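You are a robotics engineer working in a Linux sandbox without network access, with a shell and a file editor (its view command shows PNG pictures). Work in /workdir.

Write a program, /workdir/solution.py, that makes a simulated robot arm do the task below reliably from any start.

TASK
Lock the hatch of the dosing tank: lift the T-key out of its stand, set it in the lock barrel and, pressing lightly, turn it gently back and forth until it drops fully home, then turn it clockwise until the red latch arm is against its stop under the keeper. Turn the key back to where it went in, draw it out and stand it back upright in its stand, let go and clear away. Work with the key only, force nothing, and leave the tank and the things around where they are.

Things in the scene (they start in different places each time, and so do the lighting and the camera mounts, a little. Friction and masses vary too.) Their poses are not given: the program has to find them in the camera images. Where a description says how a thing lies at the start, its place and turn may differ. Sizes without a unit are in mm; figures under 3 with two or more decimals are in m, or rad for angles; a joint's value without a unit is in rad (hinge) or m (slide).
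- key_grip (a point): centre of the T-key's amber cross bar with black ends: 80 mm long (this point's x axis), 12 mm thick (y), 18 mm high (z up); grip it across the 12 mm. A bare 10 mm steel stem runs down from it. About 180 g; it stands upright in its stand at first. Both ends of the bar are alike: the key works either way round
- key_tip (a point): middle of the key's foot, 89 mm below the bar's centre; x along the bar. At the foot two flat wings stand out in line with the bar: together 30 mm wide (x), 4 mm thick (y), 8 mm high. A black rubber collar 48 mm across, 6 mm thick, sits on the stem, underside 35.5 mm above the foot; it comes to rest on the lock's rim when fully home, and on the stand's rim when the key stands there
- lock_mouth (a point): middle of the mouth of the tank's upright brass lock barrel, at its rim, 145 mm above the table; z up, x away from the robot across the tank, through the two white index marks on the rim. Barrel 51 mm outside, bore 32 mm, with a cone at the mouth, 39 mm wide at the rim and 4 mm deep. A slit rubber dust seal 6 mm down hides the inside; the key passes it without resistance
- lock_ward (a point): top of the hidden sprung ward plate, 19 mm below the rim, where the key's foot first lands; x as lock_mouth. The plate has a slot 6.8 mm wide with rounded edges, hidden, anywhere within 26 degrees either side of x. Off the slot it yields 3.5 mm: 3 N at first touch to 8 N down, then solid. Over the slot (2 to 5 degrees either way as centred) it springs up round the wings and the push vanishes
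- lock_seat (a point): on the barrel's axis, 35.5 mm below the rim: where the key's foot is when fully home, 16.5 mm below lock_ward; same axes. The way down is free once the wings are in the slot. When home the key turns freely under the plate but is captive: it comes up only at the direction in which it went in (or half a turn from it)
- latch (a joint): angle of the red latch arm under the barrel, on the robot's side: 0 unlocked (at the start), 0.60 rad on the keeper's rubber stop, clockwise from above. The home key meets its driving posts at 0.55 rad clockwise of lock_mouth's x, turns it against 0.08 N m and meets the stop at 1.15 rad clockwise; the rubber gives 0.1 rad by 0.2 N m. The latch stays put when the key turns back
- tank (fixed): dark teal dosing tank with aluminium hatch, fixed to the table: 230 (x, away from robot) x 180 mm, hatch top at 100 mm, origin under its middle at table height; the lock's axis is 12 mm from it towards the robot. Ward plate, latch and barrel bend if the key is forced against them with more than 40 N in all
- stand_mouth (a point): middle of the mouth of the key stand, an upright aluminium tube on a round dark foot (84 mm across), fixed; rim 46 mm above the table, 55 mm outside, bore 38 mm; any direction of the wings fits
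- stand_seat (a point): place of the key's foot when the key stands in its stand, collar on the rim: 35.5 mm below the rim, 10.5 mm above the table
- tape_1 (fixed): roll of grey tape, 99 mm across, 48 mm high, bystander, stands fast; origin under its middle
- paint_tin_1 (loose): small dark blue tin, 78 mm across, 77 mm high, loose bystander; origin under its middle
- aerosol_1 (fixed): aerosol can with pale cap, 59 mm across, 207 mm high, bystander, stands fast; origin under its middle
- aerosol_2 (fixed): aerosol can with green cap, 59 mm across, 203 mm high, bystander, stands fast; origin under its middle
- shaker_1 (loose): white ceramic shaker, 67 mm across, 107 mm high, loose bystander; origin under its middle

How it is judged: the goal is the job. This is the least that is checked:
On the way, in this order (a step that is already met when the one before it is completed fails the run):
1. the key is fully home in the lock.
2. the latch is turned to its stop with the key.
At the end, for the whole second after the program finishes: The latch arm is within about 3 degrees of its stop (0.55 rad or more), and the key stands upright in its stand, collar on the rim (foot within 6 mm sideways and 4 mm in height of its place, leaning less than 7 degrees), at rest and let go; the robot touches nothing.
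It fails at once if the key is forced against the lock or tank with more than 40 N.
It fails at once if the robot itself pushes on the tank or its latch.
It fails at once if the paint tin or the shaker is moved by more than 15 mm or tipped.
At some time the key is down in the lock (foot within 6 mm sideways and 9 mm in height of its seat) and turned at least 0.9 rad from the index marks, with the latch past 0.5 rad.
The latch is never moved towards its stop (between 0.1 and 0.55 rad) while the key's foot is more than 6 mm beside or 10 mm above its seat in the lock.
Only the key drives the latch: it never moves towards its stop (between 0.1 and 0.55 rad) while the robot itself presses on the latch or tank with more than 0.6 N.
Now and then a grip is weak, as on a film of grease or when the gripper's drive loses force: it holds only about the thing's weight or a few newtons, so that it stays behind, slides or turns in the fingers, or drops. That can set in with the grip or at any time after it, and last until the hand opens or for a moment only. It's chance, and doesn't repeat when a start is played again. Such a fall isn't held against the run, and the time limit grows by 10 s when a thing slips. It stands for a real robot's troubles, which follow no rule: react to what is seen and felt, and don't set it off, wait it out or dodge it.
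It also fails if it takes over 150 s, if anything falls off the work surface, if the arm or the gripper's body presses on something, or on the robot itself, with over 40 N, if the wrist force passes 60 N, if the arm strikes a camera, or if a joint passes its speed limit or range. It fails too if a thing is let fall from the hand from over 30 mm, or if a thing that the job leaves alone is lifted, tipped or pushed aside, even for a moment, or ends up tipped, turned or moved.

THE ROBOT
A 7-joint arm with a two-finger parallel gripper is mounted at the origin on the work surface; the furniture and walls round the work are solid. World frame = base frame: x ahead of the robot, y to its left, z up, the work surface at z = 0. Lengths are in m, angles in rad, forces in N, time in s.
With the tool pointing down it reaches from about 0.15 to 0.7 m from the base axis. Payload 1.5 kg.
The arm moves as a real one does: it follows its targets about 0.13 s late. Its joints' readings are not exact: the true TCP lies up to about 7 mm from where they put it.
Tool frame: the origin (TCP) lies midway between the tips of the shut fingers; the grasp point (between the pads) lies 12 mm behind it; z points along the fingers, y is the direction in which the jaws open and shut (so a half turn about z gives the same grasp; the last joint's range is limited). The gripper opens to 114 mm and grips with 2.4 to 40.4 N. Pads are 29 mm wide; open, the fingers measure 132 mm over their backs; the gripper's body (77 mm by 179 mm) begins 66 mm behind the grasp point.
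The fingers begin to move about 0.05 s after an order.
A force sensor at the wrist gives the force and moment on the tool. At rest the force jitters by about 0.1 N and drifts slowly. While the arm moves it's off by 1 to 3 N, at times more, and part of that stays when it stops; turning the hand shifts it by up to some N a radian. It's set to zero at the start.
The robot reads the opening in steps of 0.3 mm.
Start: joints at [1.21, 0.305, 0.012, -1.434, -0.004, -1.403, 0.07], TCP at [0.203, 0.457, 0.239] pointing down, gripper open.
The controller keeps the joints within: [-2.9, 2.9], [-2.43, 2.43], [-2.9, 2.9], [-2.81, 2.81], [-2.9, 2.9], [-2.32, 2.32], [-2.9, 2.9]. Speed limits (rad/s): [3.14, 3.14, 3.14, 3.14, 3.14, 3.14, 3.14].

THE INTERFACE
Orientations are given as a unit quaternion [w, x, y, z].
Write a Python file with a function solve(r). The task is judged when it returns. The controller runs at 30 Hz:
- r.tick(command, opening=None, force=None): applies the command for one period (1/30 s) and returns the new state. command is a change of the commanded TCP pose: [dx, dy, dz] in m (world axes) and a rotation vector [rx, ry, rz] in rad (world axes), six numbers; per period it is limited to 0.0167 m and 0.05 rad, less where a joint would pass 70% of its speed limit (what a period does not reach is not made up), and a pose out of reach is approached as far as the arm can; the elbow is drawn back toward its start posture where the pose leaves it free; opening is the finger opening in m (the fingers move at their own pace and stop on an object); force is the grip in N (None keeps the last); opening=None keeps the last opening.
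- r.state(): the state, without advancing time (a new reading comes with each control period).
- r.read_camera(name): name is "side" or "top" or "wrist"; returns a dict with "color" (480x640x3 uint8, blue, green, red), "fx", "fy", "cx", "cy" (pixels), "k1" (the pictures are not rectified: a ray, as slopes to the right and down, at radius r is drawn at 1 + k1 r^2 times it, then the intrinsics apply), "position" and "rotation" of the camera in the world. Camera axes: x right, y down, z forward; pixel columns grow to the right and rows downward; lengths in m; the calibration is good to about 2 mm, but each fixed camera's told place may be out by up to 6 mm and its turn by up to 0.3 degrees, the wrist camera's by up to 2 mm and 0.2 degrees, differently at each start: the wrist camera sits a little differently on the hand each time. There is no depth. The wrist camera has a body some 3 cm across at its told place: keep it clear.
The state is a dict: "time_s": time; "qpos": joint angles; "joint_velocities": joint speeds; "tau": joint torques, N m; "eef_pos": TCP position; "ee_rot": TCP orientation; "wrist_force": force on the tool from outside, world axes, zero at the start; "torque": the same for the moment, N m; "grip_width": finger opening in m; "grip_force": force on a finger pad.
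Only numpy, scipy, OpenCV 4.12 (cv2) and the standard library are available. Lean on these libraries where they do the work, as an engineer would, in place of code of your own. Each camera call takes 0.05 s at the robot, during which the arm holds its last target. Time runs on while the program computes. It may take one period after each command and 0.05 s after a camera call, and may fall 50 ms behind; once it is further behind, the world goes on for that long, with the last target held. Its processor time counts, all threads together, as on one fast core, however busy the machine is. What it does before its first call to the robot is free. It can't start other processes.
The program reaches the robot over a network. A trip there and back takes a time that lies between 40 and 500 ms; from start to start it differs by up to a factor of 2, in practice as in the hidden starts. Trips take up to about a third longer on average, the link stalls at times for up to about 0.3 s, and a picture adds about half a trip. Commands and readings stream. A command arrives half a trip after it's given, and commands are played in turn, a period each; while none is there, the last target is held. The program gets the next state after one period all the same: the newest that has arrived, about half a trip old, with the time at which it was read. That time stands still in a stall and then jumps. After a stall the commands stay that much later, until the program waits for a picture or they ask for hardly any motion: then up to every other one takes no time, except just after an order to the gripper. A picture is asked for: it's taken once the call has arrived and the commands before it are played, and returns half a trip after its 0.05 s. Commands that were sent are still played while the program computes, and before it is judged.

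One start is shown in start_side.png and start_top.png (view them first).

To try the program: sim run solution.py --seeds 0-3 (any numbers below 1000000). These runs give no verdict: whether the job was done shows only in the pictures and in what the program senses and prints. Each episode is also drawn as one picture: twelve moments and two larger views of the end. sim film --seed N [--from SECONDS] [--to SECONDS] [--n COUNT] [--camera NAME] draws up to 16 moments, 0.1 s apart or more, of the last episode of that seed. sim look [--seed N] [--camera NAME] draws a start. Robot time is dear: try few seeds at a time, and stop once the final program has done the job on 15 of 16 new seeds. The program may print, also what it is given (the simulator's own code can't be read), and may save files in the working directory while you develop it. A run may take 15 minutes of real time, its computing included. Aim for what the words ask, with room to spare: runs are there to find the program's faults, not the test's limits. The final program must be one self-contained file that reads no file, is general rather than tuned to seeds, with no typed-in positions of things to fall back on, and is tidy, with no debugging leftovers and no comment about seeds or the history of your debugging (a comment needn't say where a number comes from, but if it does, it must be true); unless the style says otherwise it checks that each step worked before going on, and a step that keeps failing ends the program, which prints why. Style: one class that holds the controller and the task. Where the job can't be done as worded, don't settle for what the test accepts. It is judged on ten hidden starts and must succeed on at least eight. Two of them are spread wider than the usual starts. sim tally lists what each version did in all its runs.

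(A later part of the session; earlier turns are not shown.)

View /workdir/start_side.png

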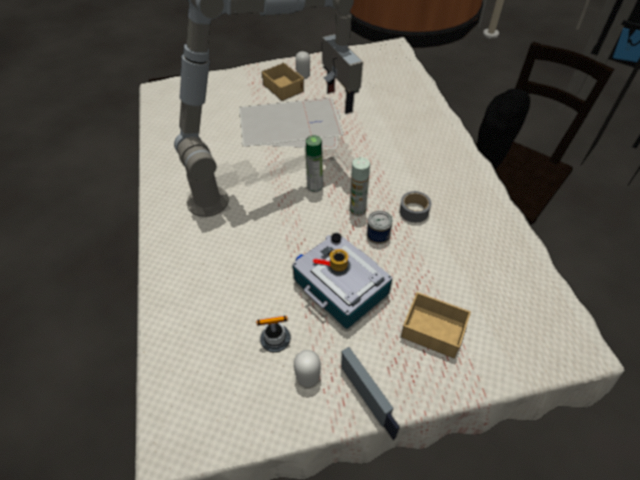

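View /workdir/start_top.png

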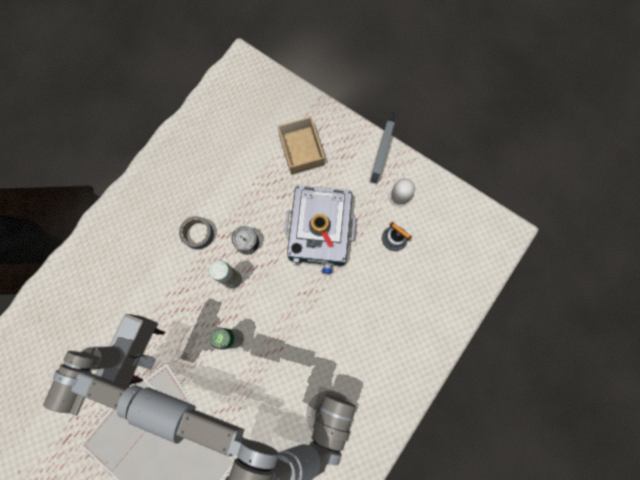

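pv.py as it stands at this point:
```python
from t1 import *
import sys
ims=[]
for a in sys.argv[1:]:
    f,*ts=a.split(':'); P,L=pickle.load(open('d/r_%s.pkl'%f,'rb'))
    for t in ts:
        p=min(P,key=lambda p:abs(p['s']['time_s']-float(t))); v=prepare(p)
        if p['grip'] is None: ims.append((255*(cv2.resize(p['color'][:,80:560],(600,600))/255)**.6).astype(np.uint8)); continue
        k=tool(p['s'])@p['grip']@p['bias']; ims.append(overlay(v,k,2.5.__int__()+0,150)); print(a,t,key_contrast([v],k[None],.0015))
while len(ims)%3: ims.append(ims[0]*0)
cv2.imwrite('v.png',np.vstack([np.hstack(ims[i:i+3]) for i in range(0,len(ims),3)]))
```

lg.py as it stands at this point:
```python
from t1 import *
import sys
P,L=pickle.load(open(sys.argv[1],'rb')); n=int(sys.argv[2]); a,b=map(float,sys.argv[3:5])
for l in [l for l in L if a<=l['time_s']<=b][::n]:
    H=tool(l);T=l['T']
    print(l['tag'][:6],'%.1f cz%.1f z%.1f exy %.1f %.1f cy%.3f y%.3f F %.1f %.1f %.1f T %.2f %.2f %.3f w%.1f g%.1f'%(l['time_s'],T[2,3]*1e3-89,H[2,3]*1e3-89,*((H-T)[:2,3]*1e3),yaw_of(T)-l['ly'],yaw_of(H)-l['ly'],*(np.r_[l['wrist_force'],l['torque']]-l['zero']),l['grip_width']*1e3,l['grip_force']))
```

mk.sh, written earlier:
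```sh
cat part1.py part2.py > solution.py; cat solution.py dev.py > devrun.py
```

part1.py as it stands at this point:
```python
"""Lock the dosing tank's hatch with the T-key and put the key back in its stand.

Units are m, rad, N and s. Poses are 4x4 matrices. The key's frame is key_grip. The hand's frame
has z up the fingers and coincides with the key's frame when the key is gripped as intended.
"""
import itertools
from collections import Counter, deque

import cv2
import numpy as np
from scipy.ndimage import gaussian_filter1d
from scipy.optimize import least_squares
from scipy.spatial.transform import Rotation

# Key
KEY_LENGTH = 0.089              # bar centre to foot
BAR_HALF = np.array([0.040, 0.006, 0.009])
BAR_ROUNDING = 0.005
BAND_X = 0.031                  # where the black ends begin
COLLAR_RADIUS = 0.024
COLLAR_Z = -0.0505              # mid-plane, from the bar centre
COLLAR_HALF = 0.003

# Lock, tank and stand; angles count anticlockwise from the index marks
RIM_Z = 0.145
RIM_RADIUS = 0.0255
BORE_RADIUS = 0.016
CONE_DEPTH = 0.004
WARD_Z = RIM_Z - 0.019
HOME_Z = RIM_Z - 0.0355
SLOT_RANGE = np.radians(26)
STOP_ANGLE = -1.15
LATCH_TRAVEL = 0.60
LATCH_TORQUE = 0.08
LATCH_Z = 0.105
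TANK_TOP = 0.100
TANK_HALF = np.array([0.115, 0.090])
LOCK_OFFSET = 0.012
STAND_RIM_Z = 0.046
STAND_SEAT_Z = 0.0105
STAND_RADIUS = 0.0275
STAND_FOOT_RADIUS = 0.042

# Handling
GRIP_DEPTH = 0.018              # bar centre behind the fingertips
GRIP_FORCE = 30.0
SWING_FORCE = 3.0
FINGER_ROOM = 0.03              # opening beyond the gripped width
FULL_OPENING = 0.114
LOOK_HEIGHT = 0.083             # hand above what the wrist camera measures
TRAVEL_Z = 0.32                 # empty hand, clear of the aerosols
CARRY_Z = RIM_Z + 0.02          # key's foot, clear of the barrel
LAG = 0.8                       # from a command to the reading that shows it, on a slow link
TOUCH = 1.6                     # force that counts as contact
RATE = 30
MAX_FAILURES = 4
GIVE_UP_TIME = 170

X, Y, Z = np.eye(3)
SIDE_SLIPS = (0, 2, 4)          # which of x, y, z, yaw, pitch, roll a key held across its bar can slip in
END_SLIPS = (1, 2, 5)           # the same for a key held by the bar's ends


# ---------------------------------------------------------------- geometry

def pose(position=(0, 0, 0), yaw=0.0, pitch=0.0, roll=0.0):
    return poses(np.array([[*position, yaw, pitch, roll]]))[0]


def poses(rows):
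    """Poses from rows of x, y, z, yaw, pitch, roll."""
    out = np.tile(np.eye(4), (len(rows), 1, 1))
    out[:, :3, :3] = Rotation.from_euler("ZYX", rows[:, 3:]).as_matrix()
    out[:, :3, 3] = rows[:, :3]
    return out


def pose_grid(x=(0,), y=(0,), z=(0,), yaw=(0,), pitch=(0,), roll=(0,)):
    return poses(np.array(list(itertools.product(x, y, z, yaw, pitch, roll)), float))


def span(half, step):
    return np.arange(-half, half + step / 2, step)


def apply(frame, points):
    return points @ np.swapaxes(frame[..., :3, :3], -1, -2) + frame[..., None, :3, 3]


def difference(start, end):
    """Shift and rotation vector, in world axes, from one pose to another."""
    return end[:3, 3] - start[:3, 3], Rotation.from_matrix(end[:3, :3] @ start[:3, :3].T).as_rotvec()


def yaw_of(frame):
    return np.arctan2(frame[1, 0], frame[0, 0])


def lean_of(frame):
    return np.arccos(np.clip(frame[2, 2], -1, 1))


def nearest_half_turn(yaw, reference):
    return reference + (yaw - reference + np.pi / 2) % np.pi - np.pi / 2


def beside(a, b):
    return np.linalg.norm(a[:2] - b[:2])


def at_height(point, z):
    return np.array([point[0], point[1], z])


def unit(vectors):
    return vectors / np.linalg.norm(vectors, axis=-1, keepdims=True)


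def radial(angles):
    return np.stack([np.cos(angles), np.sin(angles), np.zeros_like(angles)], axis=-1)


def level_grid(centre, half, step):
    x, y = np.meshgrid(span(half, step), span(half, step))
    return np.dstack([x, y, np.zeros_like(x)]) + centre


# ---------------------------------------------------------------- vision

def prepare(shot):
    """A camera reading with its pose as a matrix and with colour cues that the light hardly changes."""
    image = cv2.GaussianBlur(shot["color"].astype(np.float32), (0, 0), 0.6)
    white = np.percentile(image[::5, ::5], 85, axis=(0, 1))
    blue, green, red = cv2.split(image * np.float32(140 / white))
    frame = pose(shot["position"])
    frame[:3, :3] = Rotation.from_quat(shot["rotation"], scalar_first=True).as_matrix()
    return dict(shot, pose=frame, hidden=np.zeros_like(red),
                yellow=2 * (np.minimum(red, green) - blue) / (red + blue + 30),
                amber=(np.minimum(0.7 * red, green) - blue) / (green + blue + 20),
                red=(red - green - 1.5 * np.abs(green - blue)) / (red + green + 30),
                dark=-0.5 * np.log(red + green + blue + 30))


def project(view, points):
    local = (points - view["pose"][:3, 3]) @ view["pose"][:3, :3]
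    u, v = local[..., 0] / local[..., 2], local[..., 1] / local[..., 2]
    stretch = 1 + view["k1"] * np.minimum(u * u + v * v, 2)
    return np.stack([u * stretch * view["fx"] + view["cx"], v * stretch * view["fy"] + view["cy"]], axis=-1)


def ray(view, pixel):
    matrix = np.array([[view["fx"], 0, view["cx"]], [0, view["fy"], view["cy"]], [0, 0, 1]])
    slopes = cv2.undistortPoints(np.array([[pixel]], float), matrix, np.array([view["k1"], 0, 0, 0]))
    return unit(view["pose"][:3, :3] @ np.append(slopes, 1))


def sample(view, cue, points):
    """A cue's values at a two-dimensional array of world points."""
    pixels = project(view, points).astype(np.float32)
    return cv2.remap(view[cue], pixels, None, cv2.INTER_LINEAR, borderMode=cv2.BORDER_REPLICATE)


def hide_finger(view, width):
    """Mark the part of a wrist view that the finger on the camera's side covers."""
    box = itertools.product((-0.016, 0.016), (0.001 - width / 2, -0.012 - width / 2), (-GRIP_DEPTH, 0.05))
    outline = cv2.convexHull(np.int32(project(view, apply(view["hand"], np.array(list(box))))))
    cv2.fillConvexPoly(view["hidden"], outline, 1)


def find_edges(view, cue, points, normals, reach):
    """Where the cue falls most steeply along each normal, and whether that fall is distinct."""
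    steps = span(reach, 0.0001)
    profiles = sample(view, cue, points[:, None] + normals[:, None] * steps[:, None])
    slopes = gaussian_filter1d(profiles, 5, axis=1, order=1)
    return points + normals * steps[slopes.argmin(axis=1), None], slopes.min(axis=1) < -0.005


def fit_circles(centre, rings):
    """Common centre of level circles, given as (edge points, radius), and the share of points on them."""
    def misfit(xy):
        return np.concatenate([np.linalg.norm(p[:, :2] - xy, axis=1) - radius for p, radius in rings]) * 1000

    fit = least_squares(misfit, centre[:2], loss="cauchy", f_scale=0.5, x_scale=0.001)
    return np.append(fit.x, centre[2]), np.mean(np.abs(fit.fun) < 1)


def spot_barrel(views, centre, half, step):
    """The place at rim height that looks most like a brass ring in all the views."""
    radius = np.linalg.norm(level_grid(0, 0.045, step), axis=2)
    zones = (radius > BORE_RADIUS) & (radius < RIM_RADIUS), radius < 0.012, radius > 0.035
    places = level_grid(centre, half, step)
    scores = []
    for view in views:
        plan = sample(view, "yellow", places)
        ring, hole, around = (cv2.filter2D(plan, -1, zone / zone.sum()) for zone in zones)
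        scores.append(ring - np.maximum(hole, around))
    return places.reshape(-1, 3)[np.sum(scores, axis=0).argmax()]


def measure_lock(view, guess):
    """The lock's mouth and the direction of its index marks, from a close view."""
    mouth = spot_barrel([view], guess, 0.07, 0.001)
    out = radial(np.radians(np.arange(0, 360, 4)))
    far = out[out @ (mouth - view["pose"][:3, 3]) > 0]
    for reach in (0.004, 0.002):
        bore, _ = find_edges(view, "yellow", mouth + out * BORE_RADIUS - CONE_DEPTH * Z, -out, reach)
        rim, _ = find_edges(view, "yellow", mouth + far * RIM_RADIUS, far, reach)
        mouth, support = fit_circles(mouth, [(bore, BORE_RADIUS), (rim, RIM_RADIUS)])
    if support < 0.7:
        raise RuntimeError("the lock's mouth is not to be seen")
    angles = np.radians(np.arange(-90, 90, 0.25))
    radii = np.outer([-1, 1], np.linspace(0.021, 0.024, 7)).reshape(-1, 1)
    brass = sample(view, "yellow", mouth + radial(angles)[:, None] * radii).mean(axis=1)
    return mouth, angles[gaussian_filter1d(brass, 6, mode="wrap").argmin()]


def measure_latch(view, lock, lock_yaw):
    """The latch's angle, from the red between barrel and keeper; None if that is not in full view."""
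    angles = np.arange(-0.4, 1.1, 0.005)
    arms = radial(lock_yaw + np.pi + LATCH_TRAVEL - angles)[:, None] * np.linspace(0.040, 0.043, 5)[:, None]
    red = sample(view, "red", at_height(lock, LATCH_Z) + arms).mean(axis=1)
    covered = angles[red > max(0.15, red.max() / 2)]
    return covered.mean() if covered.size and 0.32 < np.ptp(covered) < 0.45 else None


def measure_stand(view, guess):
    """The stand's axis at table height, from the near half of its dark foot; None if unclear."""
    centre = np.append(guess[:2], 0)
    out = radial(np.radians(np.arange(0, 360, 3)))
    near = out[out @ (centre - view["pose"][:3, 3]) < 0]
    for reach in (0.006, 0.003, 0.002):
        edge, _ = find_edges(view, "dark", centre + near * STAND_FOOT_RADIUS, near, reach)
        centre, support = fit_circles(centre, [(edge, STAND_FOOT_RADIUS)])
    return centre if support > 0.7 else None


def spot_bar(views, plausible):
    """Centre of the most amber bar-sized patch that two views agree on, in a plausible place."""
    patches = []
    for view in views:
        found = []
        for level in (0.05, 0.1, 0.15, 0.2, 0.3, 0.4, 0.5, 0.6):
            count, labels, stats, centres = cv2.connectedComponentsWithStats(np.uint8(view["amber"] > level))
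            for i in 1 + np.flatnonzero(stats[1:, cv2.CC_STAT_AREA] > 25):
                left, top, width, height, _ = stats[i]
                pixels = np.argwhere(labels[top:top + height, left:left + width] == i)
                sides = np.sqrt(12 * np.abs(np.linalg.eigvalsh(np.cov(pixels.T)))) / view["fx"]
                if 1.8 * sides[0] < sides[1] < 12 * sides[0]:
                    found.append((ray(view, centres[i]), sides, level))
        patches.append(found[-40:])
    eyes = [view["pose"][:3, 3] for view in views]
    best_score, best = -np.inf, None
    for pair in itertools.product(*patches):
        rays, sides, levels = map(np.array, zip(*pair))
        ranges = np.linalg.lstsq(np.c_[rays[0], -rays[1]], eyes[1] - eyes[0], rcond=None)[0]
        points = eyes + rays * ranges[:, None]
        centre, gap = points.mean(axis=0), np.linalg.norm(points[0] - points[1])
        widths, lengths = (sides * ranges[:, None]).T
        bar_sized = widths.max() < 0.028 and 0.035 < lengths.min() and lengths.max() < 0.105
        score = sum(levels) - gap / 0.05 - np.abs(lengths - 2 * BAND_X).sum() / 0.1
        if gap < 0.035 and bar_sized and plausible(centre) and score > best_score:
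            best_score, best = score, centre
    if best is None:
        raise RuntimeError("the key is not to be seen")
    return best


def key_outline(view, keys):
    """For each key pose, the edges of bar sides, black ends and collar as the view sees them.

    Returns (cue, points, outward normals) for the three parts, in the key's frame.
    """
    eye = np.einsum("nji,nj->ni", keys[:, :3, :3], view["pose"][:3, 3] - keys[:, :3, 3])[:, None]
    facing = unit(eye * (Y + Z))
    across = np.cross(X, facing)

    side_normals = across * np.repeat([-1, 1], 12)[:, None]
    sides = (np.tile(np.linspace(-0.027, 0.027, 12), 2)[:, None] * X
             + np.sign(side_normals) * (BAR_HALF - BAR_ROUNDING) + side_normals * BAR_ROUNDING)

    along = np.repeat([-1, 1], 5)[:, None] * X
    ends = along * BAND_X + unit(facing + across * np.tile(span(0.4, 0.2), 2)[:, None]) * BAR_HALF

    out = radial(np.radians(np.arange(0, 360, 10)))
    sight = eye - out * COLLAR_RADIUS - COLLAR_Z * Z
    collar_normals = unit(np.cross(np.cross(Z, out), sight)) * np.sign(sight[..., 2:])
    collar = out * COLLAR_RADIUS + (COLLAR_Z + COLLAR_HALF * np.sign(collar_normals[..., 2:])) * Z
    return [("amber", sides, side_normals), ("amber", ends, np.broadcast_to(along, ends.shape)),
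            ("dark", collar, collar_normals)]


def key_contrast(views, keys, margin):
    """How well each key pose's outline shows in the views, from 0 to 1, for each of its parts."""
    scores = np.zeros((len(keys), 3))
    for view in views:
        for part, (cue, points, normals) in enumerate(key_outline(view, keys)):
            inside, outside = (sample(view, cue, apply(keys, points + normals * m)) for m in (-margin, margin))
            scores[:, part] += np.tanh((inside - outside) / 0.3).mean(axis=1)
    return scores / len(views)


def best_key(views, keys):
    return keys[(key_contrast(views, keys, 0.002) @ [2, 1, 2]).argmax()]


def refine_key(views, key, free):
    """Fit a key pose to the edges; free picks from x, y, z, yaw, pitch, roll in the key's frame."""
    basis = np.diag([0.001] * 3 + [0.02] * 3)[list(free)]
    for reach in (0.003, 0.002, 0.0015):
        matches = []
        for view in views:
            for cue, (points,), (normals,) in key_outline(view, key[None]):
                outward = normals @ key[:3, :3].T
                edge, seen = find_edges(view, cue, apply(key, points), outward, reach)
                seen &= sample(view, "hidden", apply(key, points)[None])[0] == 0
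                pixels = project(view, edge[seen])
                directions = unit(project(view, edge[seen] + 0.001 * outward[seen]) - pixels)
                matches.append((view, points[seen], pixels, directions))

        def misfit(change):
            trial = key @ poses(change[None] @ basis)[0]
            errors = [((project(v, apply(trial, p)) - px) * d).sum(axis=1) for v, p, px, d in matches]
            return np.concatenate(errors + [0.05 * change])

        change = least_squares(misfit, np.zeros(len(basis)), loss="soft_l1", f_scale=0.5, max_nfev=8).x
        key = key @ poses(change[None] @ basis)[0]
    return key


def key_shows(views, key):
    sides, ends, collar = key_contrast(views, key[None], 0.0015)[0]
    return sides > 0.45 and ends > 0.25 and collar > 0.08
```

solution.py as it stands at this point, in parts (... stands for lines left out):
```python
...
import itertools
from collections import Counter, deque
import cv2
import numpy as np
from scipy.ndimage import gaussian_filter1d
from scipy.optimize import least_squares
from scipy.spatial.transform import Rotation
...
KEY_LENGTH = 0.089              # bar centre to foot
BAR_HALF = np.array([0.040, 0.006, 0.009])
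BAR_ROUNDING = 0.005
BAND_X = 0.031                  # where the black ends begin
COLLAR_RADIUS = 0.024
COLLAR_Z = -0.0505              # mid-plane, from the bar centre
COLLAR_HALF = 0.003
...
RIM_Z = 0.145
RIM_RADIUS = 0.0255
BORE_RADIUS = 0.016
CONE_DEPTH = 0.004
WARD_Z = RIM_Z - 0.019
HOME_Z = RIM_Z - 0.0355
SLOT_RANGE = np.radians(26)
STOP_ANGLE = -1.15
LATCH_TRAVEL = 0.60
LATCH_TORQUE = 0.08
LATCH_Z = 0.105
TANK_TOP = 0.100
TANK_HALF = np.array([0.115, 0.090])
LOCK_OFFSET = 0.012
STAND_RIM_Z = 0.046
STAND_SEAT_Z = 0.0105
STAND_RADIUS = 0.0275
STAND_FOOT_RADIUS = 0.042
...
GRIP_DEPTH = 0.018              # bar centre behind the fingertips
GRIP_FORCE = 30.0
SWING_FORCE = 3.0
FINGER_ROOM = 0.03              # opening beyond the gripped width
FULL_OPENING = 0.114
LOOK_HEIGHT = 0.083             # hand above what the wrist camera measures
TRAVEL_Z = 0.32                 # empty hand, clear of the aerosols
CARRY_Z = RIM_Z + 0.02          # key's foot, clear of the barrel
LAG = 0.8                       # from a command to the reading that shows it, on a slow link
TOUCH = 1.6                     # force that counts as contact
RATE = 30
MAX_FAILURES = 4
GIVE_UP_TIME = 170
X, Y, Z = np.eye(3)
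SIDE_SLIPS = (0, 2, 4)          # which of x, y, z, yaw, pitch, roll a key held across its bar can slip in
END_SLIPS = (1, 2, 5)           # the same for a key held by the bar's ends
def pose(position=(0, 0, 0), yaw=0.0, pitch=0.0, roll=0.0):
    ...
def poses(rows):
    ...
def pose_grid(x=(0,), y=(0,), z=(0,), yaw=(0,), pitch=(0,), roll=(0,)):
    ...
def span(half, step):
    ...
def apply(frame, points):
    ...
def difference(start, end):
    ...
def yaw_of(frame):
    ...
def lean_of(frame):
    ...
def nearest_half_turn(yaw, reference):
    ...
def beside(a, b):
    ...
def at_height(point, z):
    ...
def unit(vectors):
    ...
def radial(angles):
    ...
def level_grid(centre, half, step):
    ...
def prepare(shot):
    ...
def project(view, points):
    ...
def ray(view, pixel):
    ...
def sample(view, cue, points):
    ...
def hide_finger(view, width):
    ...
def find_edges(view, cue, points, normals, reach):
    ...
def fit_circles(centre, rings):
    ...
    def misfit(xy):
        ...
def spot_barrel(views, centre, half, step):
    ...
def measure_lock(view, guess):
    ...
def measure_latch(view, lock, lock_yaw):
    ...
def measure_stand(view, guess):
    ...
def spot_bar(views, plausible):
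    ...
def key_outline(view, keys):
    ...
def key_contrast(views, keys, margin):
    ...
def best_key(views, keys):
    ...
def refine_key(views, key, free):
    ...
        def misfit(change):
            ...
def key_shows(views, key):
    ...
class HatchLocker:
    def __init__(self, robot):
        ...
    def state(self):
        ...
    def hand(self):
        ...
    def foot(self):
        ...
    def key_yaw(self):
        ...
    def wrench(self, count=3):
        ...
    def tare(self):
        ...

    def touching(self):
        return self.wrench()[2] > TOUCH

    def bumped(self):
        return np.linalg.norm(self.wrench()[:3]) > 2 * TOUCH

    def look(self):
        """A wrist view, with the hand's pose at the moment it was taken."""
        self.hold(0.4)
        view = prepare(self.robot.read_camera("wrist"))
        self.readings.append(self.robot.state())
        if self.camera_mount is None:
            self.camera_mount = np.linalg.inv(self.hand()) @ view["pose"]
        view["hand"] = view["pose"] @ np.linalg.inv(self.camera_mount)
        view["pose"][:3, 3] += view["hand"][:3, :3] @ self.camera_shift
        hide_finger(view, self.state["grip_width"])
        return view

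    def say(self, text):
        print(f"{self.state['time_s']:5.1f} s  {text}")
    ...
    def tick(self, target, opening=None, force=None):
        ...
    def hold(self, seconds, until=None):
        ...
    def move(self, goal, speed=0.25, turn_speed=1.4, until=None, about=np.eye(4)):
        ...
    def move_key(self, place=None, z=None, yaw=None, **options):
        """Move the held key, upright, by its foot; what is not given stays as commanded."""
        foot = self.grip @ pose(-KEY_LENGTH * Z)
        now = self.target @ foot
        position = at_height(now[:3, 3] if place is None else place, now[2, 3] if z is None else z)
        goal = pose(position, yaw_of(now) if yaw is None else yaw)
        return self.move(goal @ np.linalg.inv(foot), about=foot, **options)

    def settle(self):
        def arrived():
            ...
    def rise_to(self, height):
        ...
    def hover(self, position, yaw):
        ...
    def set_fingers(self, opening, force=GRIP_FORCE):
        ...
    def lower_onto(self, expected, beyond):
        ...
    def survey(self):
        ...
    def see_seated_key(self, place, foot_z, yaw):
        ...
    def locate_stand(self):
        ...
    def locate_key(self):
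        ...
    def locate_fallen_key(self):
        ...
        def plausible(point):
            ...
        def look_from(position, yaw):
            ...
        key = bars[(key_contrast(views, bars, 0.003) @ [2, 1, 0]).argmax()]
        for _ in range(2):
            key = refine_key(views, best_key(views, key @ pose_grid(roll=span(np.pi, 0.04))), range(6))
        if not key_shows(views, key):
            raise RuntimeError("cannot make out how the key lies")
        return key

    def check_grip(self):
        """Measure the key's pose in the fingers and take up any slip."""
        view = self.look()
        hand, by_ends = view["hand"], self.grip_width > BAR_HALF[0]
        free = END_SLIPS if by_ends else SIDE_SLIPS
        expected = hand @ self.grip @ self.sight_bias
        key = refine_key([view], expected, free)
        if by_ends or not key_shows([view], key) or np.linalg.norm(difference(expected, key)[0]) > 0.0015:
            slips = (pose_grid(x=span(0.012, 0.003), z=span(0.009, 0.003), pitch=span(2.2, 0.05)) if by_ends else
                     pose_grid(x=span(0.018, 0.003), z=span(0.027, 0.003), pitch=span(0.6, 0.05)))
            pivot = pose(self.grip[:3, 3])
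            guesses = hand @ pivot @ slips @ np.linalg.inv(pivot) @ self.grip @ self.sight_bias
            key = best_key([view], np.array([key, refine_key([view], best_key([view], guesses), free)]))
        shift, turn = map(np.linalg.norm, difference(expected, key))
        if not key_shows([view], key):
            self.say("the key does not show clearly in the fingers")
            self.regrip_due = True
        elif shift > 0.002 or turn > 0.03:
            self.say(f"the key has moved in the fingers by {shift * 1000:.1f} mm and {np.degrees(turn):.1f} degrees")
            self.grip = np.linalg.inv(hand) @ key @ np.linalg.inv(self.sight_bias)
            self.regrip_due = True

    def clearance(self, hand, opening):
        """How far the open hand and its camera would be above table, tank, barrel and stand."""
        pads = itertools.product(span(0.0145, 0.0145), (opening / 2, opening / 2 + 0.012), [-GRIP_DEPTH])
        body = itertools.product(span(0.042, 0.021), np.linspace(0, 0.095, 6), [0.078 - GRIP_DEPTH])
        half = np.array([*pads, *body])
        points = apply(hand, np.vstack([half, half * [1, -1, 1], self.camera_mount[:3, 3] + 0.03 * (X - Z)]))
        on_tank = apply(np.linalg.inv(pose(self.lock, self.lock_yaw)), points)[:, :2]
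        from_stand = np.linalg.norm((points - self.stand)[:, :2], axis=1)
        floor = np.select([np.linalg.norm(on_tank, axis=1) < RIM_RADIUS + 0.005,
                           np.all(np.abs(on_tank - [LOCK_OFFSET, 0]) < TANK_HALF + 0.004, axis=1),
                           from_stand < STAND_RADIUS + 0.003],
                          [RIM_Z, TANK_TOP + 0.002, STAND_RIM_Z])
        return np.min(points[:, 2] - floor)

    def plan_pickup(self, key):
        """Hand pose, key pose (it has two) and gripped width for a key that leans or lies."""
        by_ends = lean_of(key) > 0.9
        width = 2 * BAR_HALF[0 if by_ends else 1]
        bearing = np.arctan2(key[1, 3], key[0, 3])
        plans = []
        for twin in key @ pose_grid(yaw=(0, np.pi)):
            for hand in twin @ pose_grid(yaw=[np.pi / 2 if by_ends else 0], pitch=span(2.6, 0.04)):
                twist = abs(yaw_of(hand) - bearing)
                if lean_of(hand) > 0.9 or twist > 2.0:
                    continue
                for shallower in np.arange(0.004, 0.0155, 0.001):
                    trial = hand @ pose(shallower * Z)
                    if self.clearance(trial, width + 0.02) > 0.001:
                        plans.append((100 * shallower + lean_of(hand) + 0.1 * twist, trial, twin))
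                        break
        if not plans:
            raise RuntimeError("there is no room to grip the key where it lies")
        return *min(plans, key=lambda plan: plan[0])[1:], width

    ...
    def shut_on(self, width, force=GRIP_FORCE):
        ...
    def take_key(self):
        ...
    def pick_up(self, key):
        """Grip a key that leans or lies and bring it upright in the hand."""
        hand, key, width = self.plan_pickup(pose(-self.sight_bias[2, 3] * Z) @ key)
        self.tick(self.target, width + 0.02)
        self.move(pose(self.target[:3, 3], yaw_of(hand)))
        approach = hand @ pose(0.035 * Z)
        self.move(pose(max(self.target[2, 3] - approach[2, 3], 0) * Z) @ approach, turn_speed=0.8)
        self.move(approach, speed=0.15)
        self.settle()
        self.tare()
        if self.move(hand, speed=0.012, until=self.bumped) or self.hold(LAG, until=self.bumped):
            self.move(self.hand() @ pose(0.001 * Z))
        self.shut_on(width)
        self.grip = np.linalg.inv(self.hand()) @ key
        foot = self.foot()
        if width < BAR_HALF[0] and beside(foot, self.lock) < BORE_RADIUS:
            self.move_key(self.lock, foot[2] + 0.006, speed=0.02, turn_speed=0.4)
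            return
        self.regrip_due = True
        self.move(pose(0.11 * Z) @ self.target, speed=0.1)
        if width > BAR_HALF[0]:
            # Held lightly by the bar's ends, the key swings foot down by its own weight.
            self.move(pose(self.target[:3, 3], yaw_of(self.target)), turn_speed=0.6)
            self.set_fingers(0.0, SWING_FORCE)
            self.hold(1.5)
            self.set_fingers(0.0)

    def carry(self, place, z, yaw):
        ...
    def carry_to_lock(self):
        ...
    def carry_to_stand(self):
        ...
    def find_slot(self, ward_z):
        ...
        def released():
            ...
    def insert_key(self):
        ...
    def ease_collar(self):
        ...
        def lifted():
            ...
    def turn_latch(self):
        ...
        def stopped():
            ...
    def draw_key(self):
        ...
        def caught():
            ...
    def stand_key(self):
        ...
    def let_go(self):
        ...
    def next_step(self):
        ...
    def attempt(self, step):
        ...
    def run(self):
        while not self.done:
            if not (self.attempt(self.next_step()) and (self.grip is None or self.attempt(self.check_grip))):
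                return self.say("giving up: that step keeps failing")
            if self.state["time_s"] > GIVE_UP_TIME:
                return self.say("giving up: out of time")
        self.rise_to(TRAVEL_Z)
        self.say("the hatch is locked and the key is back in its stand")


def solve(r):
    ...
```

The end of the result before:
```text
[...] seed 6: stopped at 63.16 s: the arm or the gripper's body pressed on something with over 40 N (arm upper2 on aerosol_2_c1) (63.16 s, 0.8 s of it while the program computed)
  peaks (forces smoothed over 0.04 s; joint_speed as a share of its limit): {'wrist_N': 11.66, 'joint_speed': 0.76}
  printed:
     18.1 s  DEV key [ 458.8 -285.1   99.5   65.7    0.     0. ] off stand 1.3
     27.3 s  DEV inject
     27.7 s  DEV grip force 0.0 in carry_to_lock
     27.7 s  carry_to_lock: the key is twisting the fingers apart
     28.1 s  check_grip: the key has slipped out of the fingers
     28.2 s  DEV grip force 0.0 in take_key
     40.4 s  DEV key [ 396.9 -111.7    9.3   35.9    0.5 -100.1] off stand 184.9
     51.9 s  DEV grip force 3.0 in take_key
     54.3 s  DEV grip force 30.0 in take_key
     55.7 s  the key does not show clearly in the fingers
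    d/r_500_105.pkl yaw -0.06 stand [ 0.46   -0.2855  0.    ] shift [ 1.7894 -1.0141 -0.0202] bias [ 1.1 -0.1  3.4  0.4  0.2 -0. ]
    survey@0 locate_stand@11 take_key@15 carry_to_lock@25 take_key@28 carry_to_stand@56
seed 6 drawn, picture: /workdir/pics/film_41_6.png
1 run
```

```bash
cd /workdir; python3 pv.py 500_105:33:35:38:40:55.7; python3 lg.py d/r_500_105.pkl 12 44 64;  sim film --seed 6 --from 44 --to 63 --n 12 --camera side
```

View /workdir/v.png

```text
500_105:33:35:38:40:55.7 55.7 [[ 0.0579 -0.3823  0.039 ]]
take_k 44.0 cz-37.7 z-34.9 exy -0.6 -0.1 cy-0.887 y-0.887 F -0.2 0.1 0.2 T -0.01 -0.01 -0.005 w100.0 g0.0
take_k 44.4 cz-42.5 z-37.7 exy -0.4 -0.2 cy-0.887 y-0.887 F -0.0 -0.2 -0.0 T -0.00 0.00 0.007 w100.0 g0.0
take_k 44.8 cz-47.2 z-42.7 exy -0.5 -0.2 cy-0.887 y-0.887 F 0.2 -0.1 0.0 T -0.01 -0.00 -0.010 w100.0 g0.0
take_k 45.2 cz-52.0 z-47.4 exy -0.5 -0.3 cy-0.887 y-0.887 F 0.1 0.0 0.1 T 0.02 0.01 0.006 w100.0 g0.0
take_k 45.6 cz-56.8 z-52.2 exy -0.5 -0.2 cy-0.887 y-0.887 F -0.1 0.1 0.3 T 0.00 0.00 -0.004 w100.0 g0.0
take_k 46.0 cz-61.6 z-56.9 exy -0.5 -0.2 cy-0.887 y-0.887 F -0.3 -0.2 0.4 T -0.01 -0.01 -0.008 w100.0 g0.0
take_k 46.4 cz-66.3 z-61.7 exy -0.5 -0.2 cy-0.887 y-0.887 F -0.3 0.0 -0.1 T -0.01 -0.00 -0.001 w100.0 g0.0
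take_k 46.8 cz-69.1 z-66.5 exy -0.5 -0.2 cy-0.887 y-0.887 F -0.1 -0.4 0.2 T -0.00 -0.01 0.007 w100.0 g0.0
take_k 47.2 cz-66.1 z-67.3 exy 0.0 -0.0 cy-0.885 y-0.884 F -2.1 0.4 11.8 T 0.44 -0.10 0.085 w100.0 g5.9
take_k 47.6 cz-66.1 z-67.3 exy 0.0 -0.0 cy-0.885 y-0.884 F -1.3 0.0 11.3 T 0.39 -0.24 0.046 w100.0 g5.7
take_k 48.0 cz-66.1 z-67.3 exy 0.0 -0.0 cy-0.885 y-0.884 F -1.4 0.2 11.3 T 0.41 -0.24 0.053 w100.0 g5.7
take_k 48.4 cz-66.1 z-67.3 exy 0.0 -0.0 cy-0.885 y-0.883 F -1.6 0.2 11.5 T 0.40 -0.23 0.056 w100.0 g5.7
take_k 48.8 cz-66.1 z-67.3 exy 0.0 -0.1 cy-0.885 y-0.883 F -1.6 0.0 11.5 T 0.39 -0.24 0.063 w100.0 g5.7
take_k 49.2 cz-66.1 z-67.5 exy 2.9 1.9 cy-0.885 y-0.881 F 3.7 2.9 5.7 T 0.68 -0.94 0.012 w89.7 g2.8
take_k 49.6 cz-66.0 z-67.5 exy 2.3 1.6 cy-0.885 y-0.881 F 2.1 1.7 5.8 T 0.46 -0.68 0.003 w80.0 g31.8
take_k 50.0 cz-50.0 z-67.5 exy 2.3 1.6 cy-0.885 y-0.881 F 2.0 1.7 5.9 T 0.47 -0.70 0.004 w80.0 g31.8
take_k 50.4 cz-17.2 z-54.5 exy -2.9 -0.3 cy-0.885 y-0.886 F -0.6 0.1 -2.0 T 0.03 0.05 -0.003 w80.0 g30.0
take_k 50.8 cz18.1 z-21.2 exy -0.8 -0.4 cy-0.885 y-0.885 F -0.1 0.2 -2.5 T 0.03 -0.00 -0.007 w80.0 g30.0
take_k 51.2 cz41.3 z15.0 exy -0.6 -0.1 cy-0.885 y-0.884 F -0.0 0.2 -2.5 T 0.03 -0.00 -0.006 w80.0 g30.0
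take_k 51.6 cz43.9 z39.3 exy -0.7 -0.4 cy-0.885 y-0.885 F -0.3 0.2 -2.1 T 0.04 0.01 -0.012 w80.0 g30.0
take_k 52.0 cz43.9 z45.0 exy 1.7 -1.4 cy-0.885 y-0.885 F 0.3 -0.4 -1.5 T -0.09 -0.09 -0.001 w80.4 g3.0
take_k 52.4 cz43.9 z43.5 exy 0.9 -0.1 cy-0.885 y-0.884 F 0.2 -0.2 -2.1 T -0.09 -0.10 -0.002 w80.0 g3.0
take_k 52.8 cz43.9 z43.4 exy -0.3 0.2 cy-0.885 y-0.884 F -0.6 0.3 -1.8 T 0.05 0.03 -0.008 w80.0 g3.0
take_k 53.2 cz43.9 z43.4 exy -0.3 -0.2 cy-0.885 y-0.884 F -0.1 0.1 -1.9 T 0.01 0.01 -0.003 w80.0 g3.0
take_k 53.6 cz43.9 z43.4 exy -0.5 -0.2 cy-0.885 y-0.884 F -0.2 0.2 -1.8 T 0.01 0.03 -0.006 w80.0 g3.0
take_k 54.0 cz43.9 z43.4 exy -0.6 -0.2 cy-0.885 y-0.884 F 0.0 0.3 -1.6 T 0.01 0.01 -0.003 w80.0 g3.0
take_k 54.4 cz43.9 z43.4 exy -0.6 -0.1 cy-0.885 y-0.884 F 0.0 0.1 -1.7 T 0.02 -0.00 -0.001 w79.3 g30.0
take_k 54.8 cz43.9 z43.4 exy -0.5 -0.1 cy-0.885 y-0.884 F -0.2 0.2 -1.8 T 0.01 -0.00 -0.013 w79.3 g30.0
take_k 55.2 cz43.9 z43.3 exy -0.7 -0.1 cy-0.885 y-0.884 F -0.2 0.2 -1.7 T 0.01 0.00 -0.001 w79.3 g30.0
carry_ 56.1 cz61.9 z43.3 exy -1.4 0.8 cy-0.885 y-0.884 F -0.1 0.0 -2.0 T 0.01 0.01 0.004 w79.3 g30.0
carry_ 56.6 cz102.8 z56.6 exy -8.6 11.3 cy-0.885 y-0.881 F -0.1 -0.0 -1.9 T -0.10 -0.07 -0.010 w79.3 g30.0
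carry_ 57.0 cz141.2 z93.1 exy -21.0 27.5 cy-0.881 y-0.884 F 0.7 -0.5 -2.1 T -0.38 -0.32 -0.020 w79.3 g30.0
carry_ 57.4 cz159.3 z132.1 exy -24.8 35.2 cy-0.763 y-0.892 F -0.1 -0.2 -1.9 T -0.73 -0.54 -0.010 w79.3 g30.0
carry_ 57.8 cz162.0 z140.0 exy -21.9 31.9 cy2.219 y-0.967 F -0.2 0.4 -2.5 T -0.87 -0.65 -0.009 w79.3 g30.0
carry_ 58.2 cz162.1 z137.2 exy -11.7 28.4 cy2.159 y-1.127 F -0.1 0.6 -2.2 T -0.91 -0.67 -0.100 w79.3 g30.0
carry_ 58.6 cz162.1 z142.1 exy -11.8 37.5 cy1.942 y-1.066 F -0.1 1.1 -1.6 T -0.89 -0.63 -0.055 w79.3 g30.0
carry_ 59.0 cz162.1 z141.3 exy -9.9 40.2 cy1.598 y-1.164 F -0.3 0.6 -2.0 T -1.06 -0.47 -0.050 w79.3 g30.0
carry_ 59.4 cz162.1 z142.2 exy -7.9 41.2 cy1.159 y-1.455 F -0.0 1.2 -1.9 T -1.14 -0.10 0.002 w79.3 g30.0
carry_ 59.8 cz162.1 z143.3 exy -7.3 36.6 cy0.656 y-1.840 F -0.1 0.5 -2.7 T -1.08 0.39 -0.020 w79.3 g30.0
carry_ 60.2 cz162.1 z143.5 exy -10.3 31.4 cy0.122 y-2.327 F -0.5 0.5 -2.1 T -0.76 0.89 -0.022 w79.3 g30.0
carry_ 60.6 cz162.1 z143.6 exy -14.9 29.0 cy-0.413 y-2.801 F 0.1 0.3 -2.0 T -0.30 1.18 -0.046 w79.3 g30.0
carry_ 61.0 cz162.1 z144.4 exy -19.6 44.1 cy-0.915 y2.762 F -0.1 1.0 -1.6 T 0.08 1.16 0.098 w79.3 g30.0
carry_ 61.4 cz162.1 z127.7 exy -23.9 47.1 cy-1.355 y2.612 F -0.3 0.7 -2.6 T 0.46 1.20 0.001 w79.3 g30.0
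carry_ 61.8 cz162.1 z105.7 exy -26.3 56.7 cy-1.699 y2.376 F 0.3 1.3 -1.5 T 0.54 1.05 0.142 w79.3 g30.0
carry_ 62.2 cz162.1 z28.1 exy -55.0 42.0 cy-1.916 y2.147 F 0.0 0.3 -3.3 T 0.61 1.10 -0.060 w79.3 g30.0
carry_ 62.6 cz160.6 z11.8 exy -60.0 35.4 cy-1.977 y2.066 F -0.5 0.6 -1.6 T 0.61 0.73 0.114 w79.3 g30.0
carry_ 63.0 cz111.7 z15.2 exy -57.3 35.5 cy-1.977 y1.945 F -0.1 0.9 -2.0 T 0.77 0.82 0.013 w79.3 g30.0
picture: /workdir/pics/part_0_6.png
```

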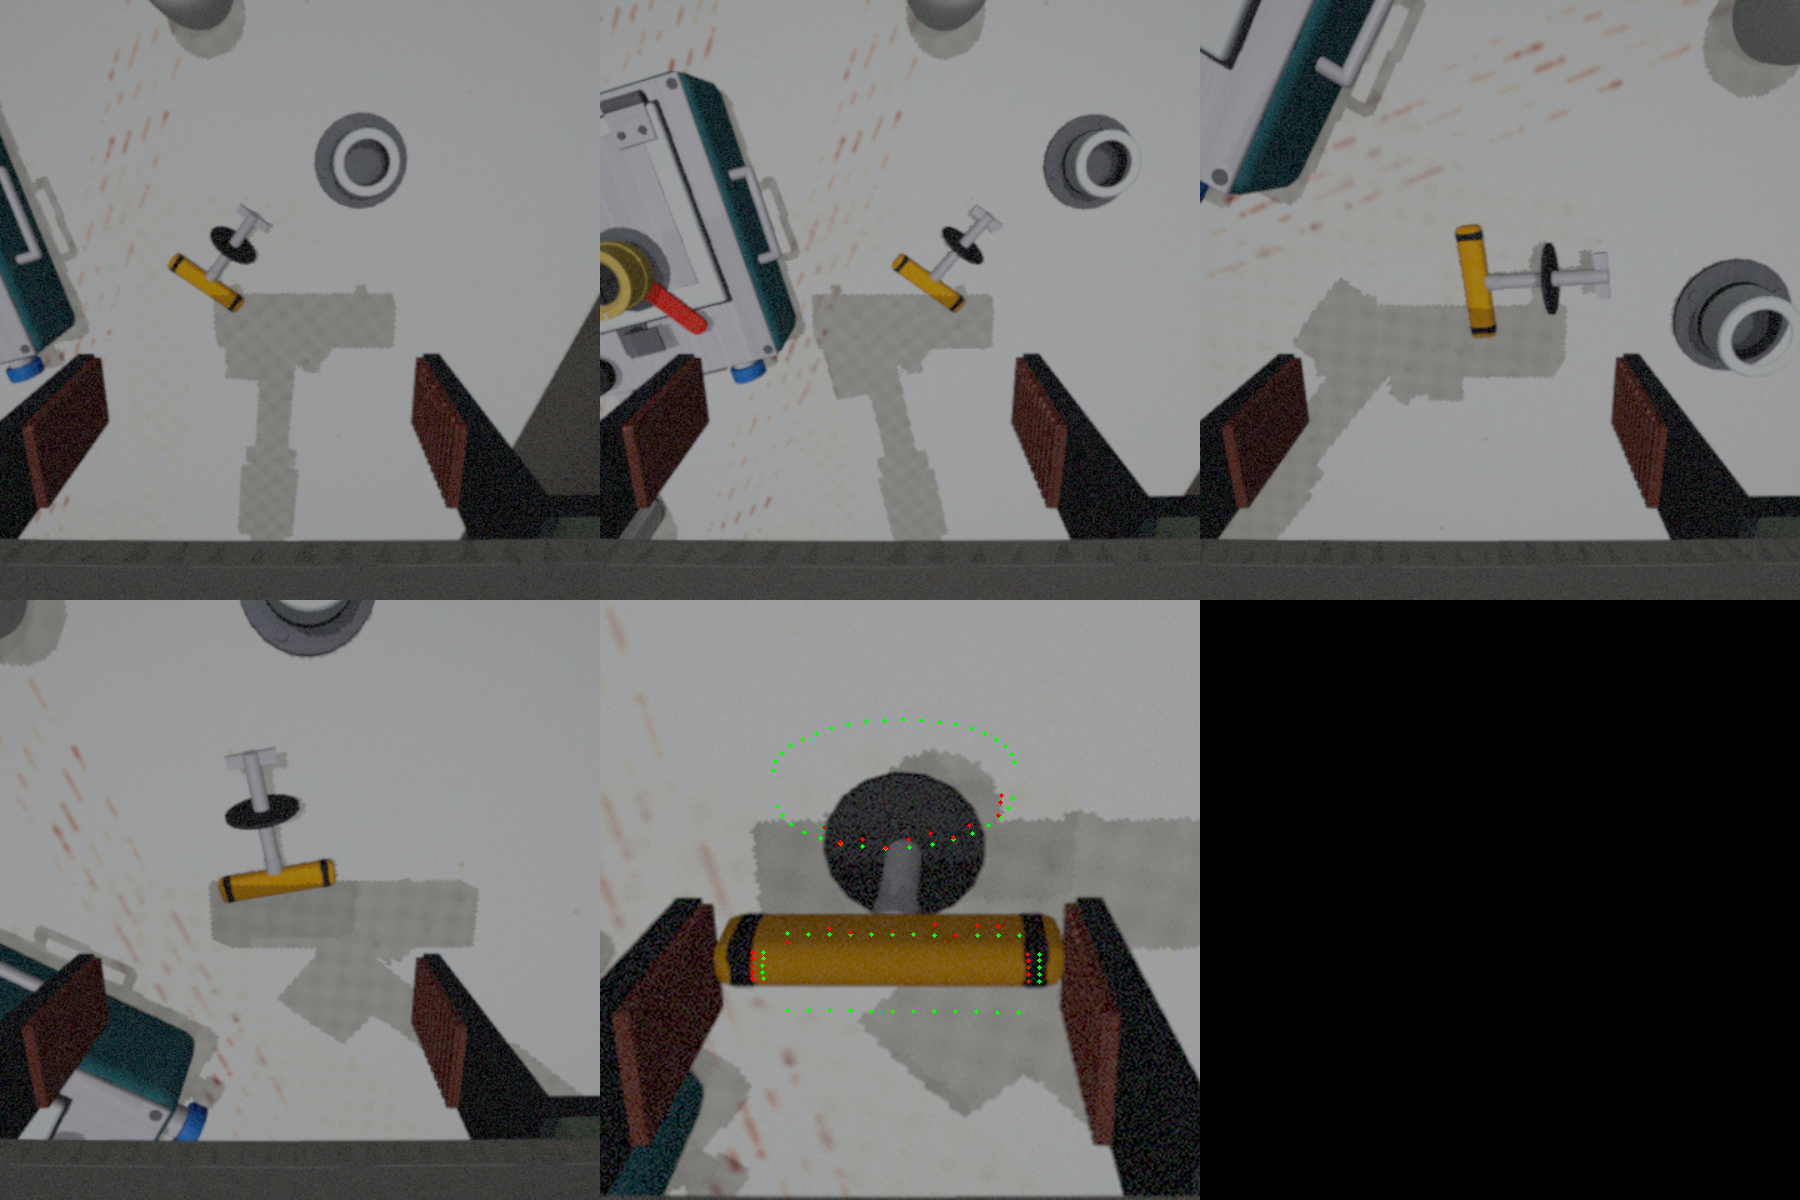

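```bash
cd /workdir; python3 - <<'E'
import re
s=open('part1.py').read()
s=s.replace("sides > 0.45 and ends > 0.25 and collar > 0.08","sides > 0.3 and ends > 0.25 and collar > 0.1")
s=s.replace("RATE = 30\n","MAX_TILT = 0.9                  # of the hand, from pointing down\nRATE = 30\n")
open('part1.py','w').write(s)
s=open('part2.py').read()
def sub(name,new):
    global s
    m=re.search(r'    def %s\(.*?(?=\n    def |\n    # ----|\n    @|\n\ndef )'%name,s,re.S); s=s[:m.start()]+new.strip('\n')+'\n'+s[m.end():]
def rep(a,b):
    global s
    assert a in s,a; s=s.replace(a,b)
sub('check_grip','''
    def check_grip(self):
        """Measure the key's pose in the fingers and take up any slip."""
        views = [self.look()]
        hand = views[0]["hand"] @ self.sight_bias
        if self.grip_width > BAR_HALF[0]:
            free, slips = END_SLIPS, pose_grid(x=span(0.012, 0.003), z=span(0.009, 0.003), pitch=span(2.4, 0.05))
        else:
            free, slips = SIDE_SLIPS, pose_grid(x=span(0.018, 0.003), z=span(0.027, 0.003), pitch=span(0.6, 0.05))
        expected, pivot = hand @ self.grip, pose(self.grip[:3, 3])
        likeliest = best_key(views, hand @ pivot @ slips @ np.linalg.inv(pivot) @ self.grip)
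        key = best_key(views, np.array([refine_key(views, guess, free) for guess in (expected, likeliest)]))
        shift, turn = map(np.linalg.norm, difference(expected, key))
        if not key_shows(views, key):
            self.say("the key does not show clearly in the fingers")
            self.regrip_due = True
        elif shift > 0.002 or turn > 0.03:
            self.say(f"the key has moved in the fingers by {shift * 1000:.1f} mm and {np.degrees(turn):.1f} degrees")
            self.grip, self.regrip_due = np.linalg.inv(hand) @ key, True
''')
rep('''        return self.move(goal @ np.linalg.inv(foot), about=foot, **options)''','''        if lean_of(goal @ np.linalg.inv(foot)) > MAX_TILT:
            raise RuntimeError("the key sits too askew in the fingers to be held upright")
        return self.move(goal @ np.linalg.inv(foot), about=foot, **options)''')
rep("lean_of(key) > 0.9","lean_of(key) > MAX_TILT"); rep("lean_of(hand) > 0.9","lean_of(hand) > MAX_TILT")
rep("return np.min(points[:, 2] - floor)","return np.min(points[:, 2] - floor) - self.sight_bias[2, 3]")
rep("self.plan_pickup(pose(-self.sight_bias[2, 3] * Z) @ key)","self.plan_pickup(key)")
rep("""        if self.move(hand, speed=0.012, until=self.bumped) or self.hold(LAG, until=self.bumped):
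            self.move(self.hand() @ pose(0.001 * Z))""","""        if self.move(hand, speed=0.01, until=self.bumped) or self.hold(LAG, until=self.bumped):
            self.move(pose((self.hand()[2, 3] - self.target[2, 3] + 0.002) * Z) @ self.target)""")
rep("self.grip = np.linalg.inv(self.hand()) @ key\n","self.grip = np.linalg.inv(hand @ pose(self.sight_bias[2, 3] * Z)) @ key\n")
rep('''        hide_finger(view, self.state["grip_width"])
''','''        hide_finger(view, self.state["grip_width"])
        # A pose out of reach leaves the arm's own target short of the one kept here.
        if self.astray() and not self.hold(1.5, until=lambda: not self.astray()):
            self.target = self.hand()
''')
rep('''    def look(self)''','''    def astray(self):
        return np.linalg.norm(difference(self.hand(), self.target)[0]) > 0.006

    def look(self)''')
rep("pose_grid(yaw=[np.pi / 2 if by_ends else 0], pitch=span(2.6, 0.04))","turns")
rep("        plans = []\n","        turns = pose_grid(yaw=[np.pi / 2], pitch=span(2.6, 0.04)) if by_ends else pose_grid(pitch=span(0.6, 0.04))\n        plans = []\n")
open('part2.py','w').write(s)
E
sed -i 's/^END_SLIPS = (1, 2, 5)   /END_SLIPS = (0, 1, 2, 5)/' part1.py
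cat > mi.sh <<'E'
sh mk.sh; (cat devrun.py inj.py; echo "TAG='$1';OPEN=$2;DUR=$3
COND=lambda s: $4") > $5
E
sh mi.sh carry_to_lock .016 9 'beside(s.target[:3,3],s.stand)>.06' i1.py; sim run i1.py --seeds 6,8
sh mi.sh insert_key .016 12 'len(s.log)-s.t0>40' i2.py; sim run i2.py --seeds 9
```

```text
seed 6: ran (146.77 s, 1.98 s of it while the program computed)
  peaks (forces smoothed over 0.04 s; joint_speed as a share of its limit): {'wrist_N': 5.48, 'joint_speed': 0.48}
  printed:
     18.3 s  DEV key [ 458.8 -285.1   99.5   65.8    0.     0. ] off stand 1.3
     26.4 s  DEV inject
     26.8 s  DEV grip force 11.5 in carry_to_lock
     26.9 s  carry_to_lock: the key is twisting the fingers apart
     27.3 s  check_grip: the key has slipped out of the fingers
     27.3 s  DEV grip force 0.0 in take_key
     39.5 s  DEV key [ 394.8 -114.9    9.3   38.     0.6 -100. ] off stand 182.7
     51.2 s  DEV grip force 3.0 in take_key
     53.6 s  DEV grip force 30.0 in take_key
     55.0 s  the key has moved in the fingers by 12.7 mm and 103.0 degrees
     61.1 s  the key has moved in the fingers by 4.2 mm and 1.8 degrees
     75.3 s  DEV key [ 459.9 -284.1   99.5  -24.7    0.     0. ] off stand 1.5
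    105.2 s  key home, slot at 19 degrees
    118.0 s  latch on its stop: seen at 0.61 rad, key turned 1.17 rad
    144.0 s  DEV key [ 459.3 -284.9   99.5   65.7    0.     0. ] off stand 1.0
    145.2 s  the hatch is locked and the key is back in its stand
    d/r_500_105.pkl yaw -0.06 stand [ 0.46   -0.2855  0.    ] shift [ 1.7945 -1.0127 -0.0203] bias [-0.5  0.1  1.3  0.3 -0.6  0. ]
    survey@0 locate_stand@11 take_key@15 carry_to_lock@24 take_key@27 carry_to_stand@55 stand_key@61 take_key@74 carry_to_lock@83 insert_key@89 turn_latch@106 draw_key@119 carry_to_stand@129 stand_key@134 take_key@142
seed 8: ran (99.77 s, 1.88 s of it while the program computed)
  peaks (forces smoothed over 0.04 s; joint_speed as a share of its limit): {'wrist_N': 2.66, 'joint_speed': 0.46}
  printed:
     20.8 s  DEV key [ 426.7 -368.2   99.5   49.7    0.     0. ] off stand 1.3
     30.8 s  DEV inject
     31.5 s  carry_to_lock: the key is twisting the fingers apart
     31.5 s  DEV grip force 0.0 in carry_to_lock
     32.7 s  the key does not show clearly in the fingers
     32.9 s  carry_to_stand: the key has slipped out of the fingers
     32.9 s  DEV grip force 0.0 in take_key
     46.5 s  DEV key [ 430.4 -174.9    9.2   10.4   -0.9 -100.3] off stand 194.0
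     58.0 s  DEV grip force 3.0 in take_key
     58.4 s  take_key: the key has slipped out of the fingers
     58.5 s  DEV grip force 0.0 in take_key
     72.0 s  DEV key [ 412.6  -73.     6.    11.     0.7 -100.9] off stand 296.3
     72.0 s  take_key: there is no room to grip the key where it lies
     85.5 s  DEV key [412.5 -73.4   5.   10.7   0.9 -99.9] off stand 295.9
     85.5 s  take_key: there is no room to grip the key where it lies
     98.0 s  DEV key [ 412.9  -73.2    7.7   10.8    0.4 -101.2] off stand 296.1
     98.0 s  take_key: there is no room to grip the key where it lies
     98.0 s  giving up: that step keeps failing
    d/r_601_1.pkl yaw 0.10 stand [ 0.4278 -0.3689  0.    ] shift [ 1.9025 -2.0024 -0.027 ] bias [ 0.1  0.1  1.7  0.2 -0.1  0. ]
    survey@0 locate_stand@13 take_key@17 carry_to_lock@28 carry_to_stand@33 take_key@33 take_key@58 take_key@72 take_key@85
seed 6 drawn, picture: /workdir/pics/film_43_6.png
seed 8 drawn, picture: /workdir/pics/film_43_8.png
2 run
seed 9: stopped at 56.89 s: the program stopped with an error, or used up its computing time (56.89 s, 1.02 s of it while the program computed)
  peaks (forces smoothed over 0.04 s; joint_speed as a share of its limit): {'wrist_N': 4.85, 'joint_speed': 0.57}
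  printed:
    Traceback (most recent call last):
      File "/workdir/i2.py", line 888, in solve
        try: d.run()
             ~~~~~^^
      File "/workdir/i2.py", line 857, in run
        if not (self.attempt(self.next_step()) and (self.grip is None or self.attempt(self.check_grip))):
                ~~~~~~~~~~~~^^^^^^^^^^^^^^^^^^
      File "/workdir/i2.py", line 849, in attempt
        step()
        ~~~~^^
      File "/workdir/i2.py", line 798, in draw_key
        self.move_key(self.entry, yaw=self.slot_yaw + offset, turn_speed=0.8)
                                      ~~~~~~~~~~~~~~^~~~~~~~
    TypeError: unsupported operand type(s) for +: 'NoneType' and 'int'
     18.8 s  DEV key [ 384.3 -279.3   99.5  -11.3    0.     0. ] off stand 1.9
     31.7 s  DEV inject
     32.3 s  insert_key: the key is twisting the fingers apart
     32.4 s  DEV grip force 0.0 in insert_key
     33.6 s  the key has moved in the fingers by 20.2 mm and 13.0 degrees
     33.7 s  insert_key: the key has slipped out of the fingers
     33.7 s  DEV grip force 0.0 in take_key
     36.9 s  DEV key [484.6 -60.9 198.5  36.2   0.    0. ] off stand 240.6
     55.1 s  latch on its stop: seen at 0.60 rad, key turned 1.17 rad
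    d/r_486_-61.pkl yaw 0.10 stand [ 0.3859 -0.2803  0.    ] shift [ 1.0124 -0.522  -0.0118] bias [ 0.3  0.   2.3  0.1 -0.9  0. ]
    survey@0 locate_stand@13 take_key@17 carry_to_lock@25 insert_key@30 insert_key@34 take_key@34 turn_latch@43 draw_key@56
seed 9 drawn, picture: /workdir/pics/film_44_9.png
1 run
```

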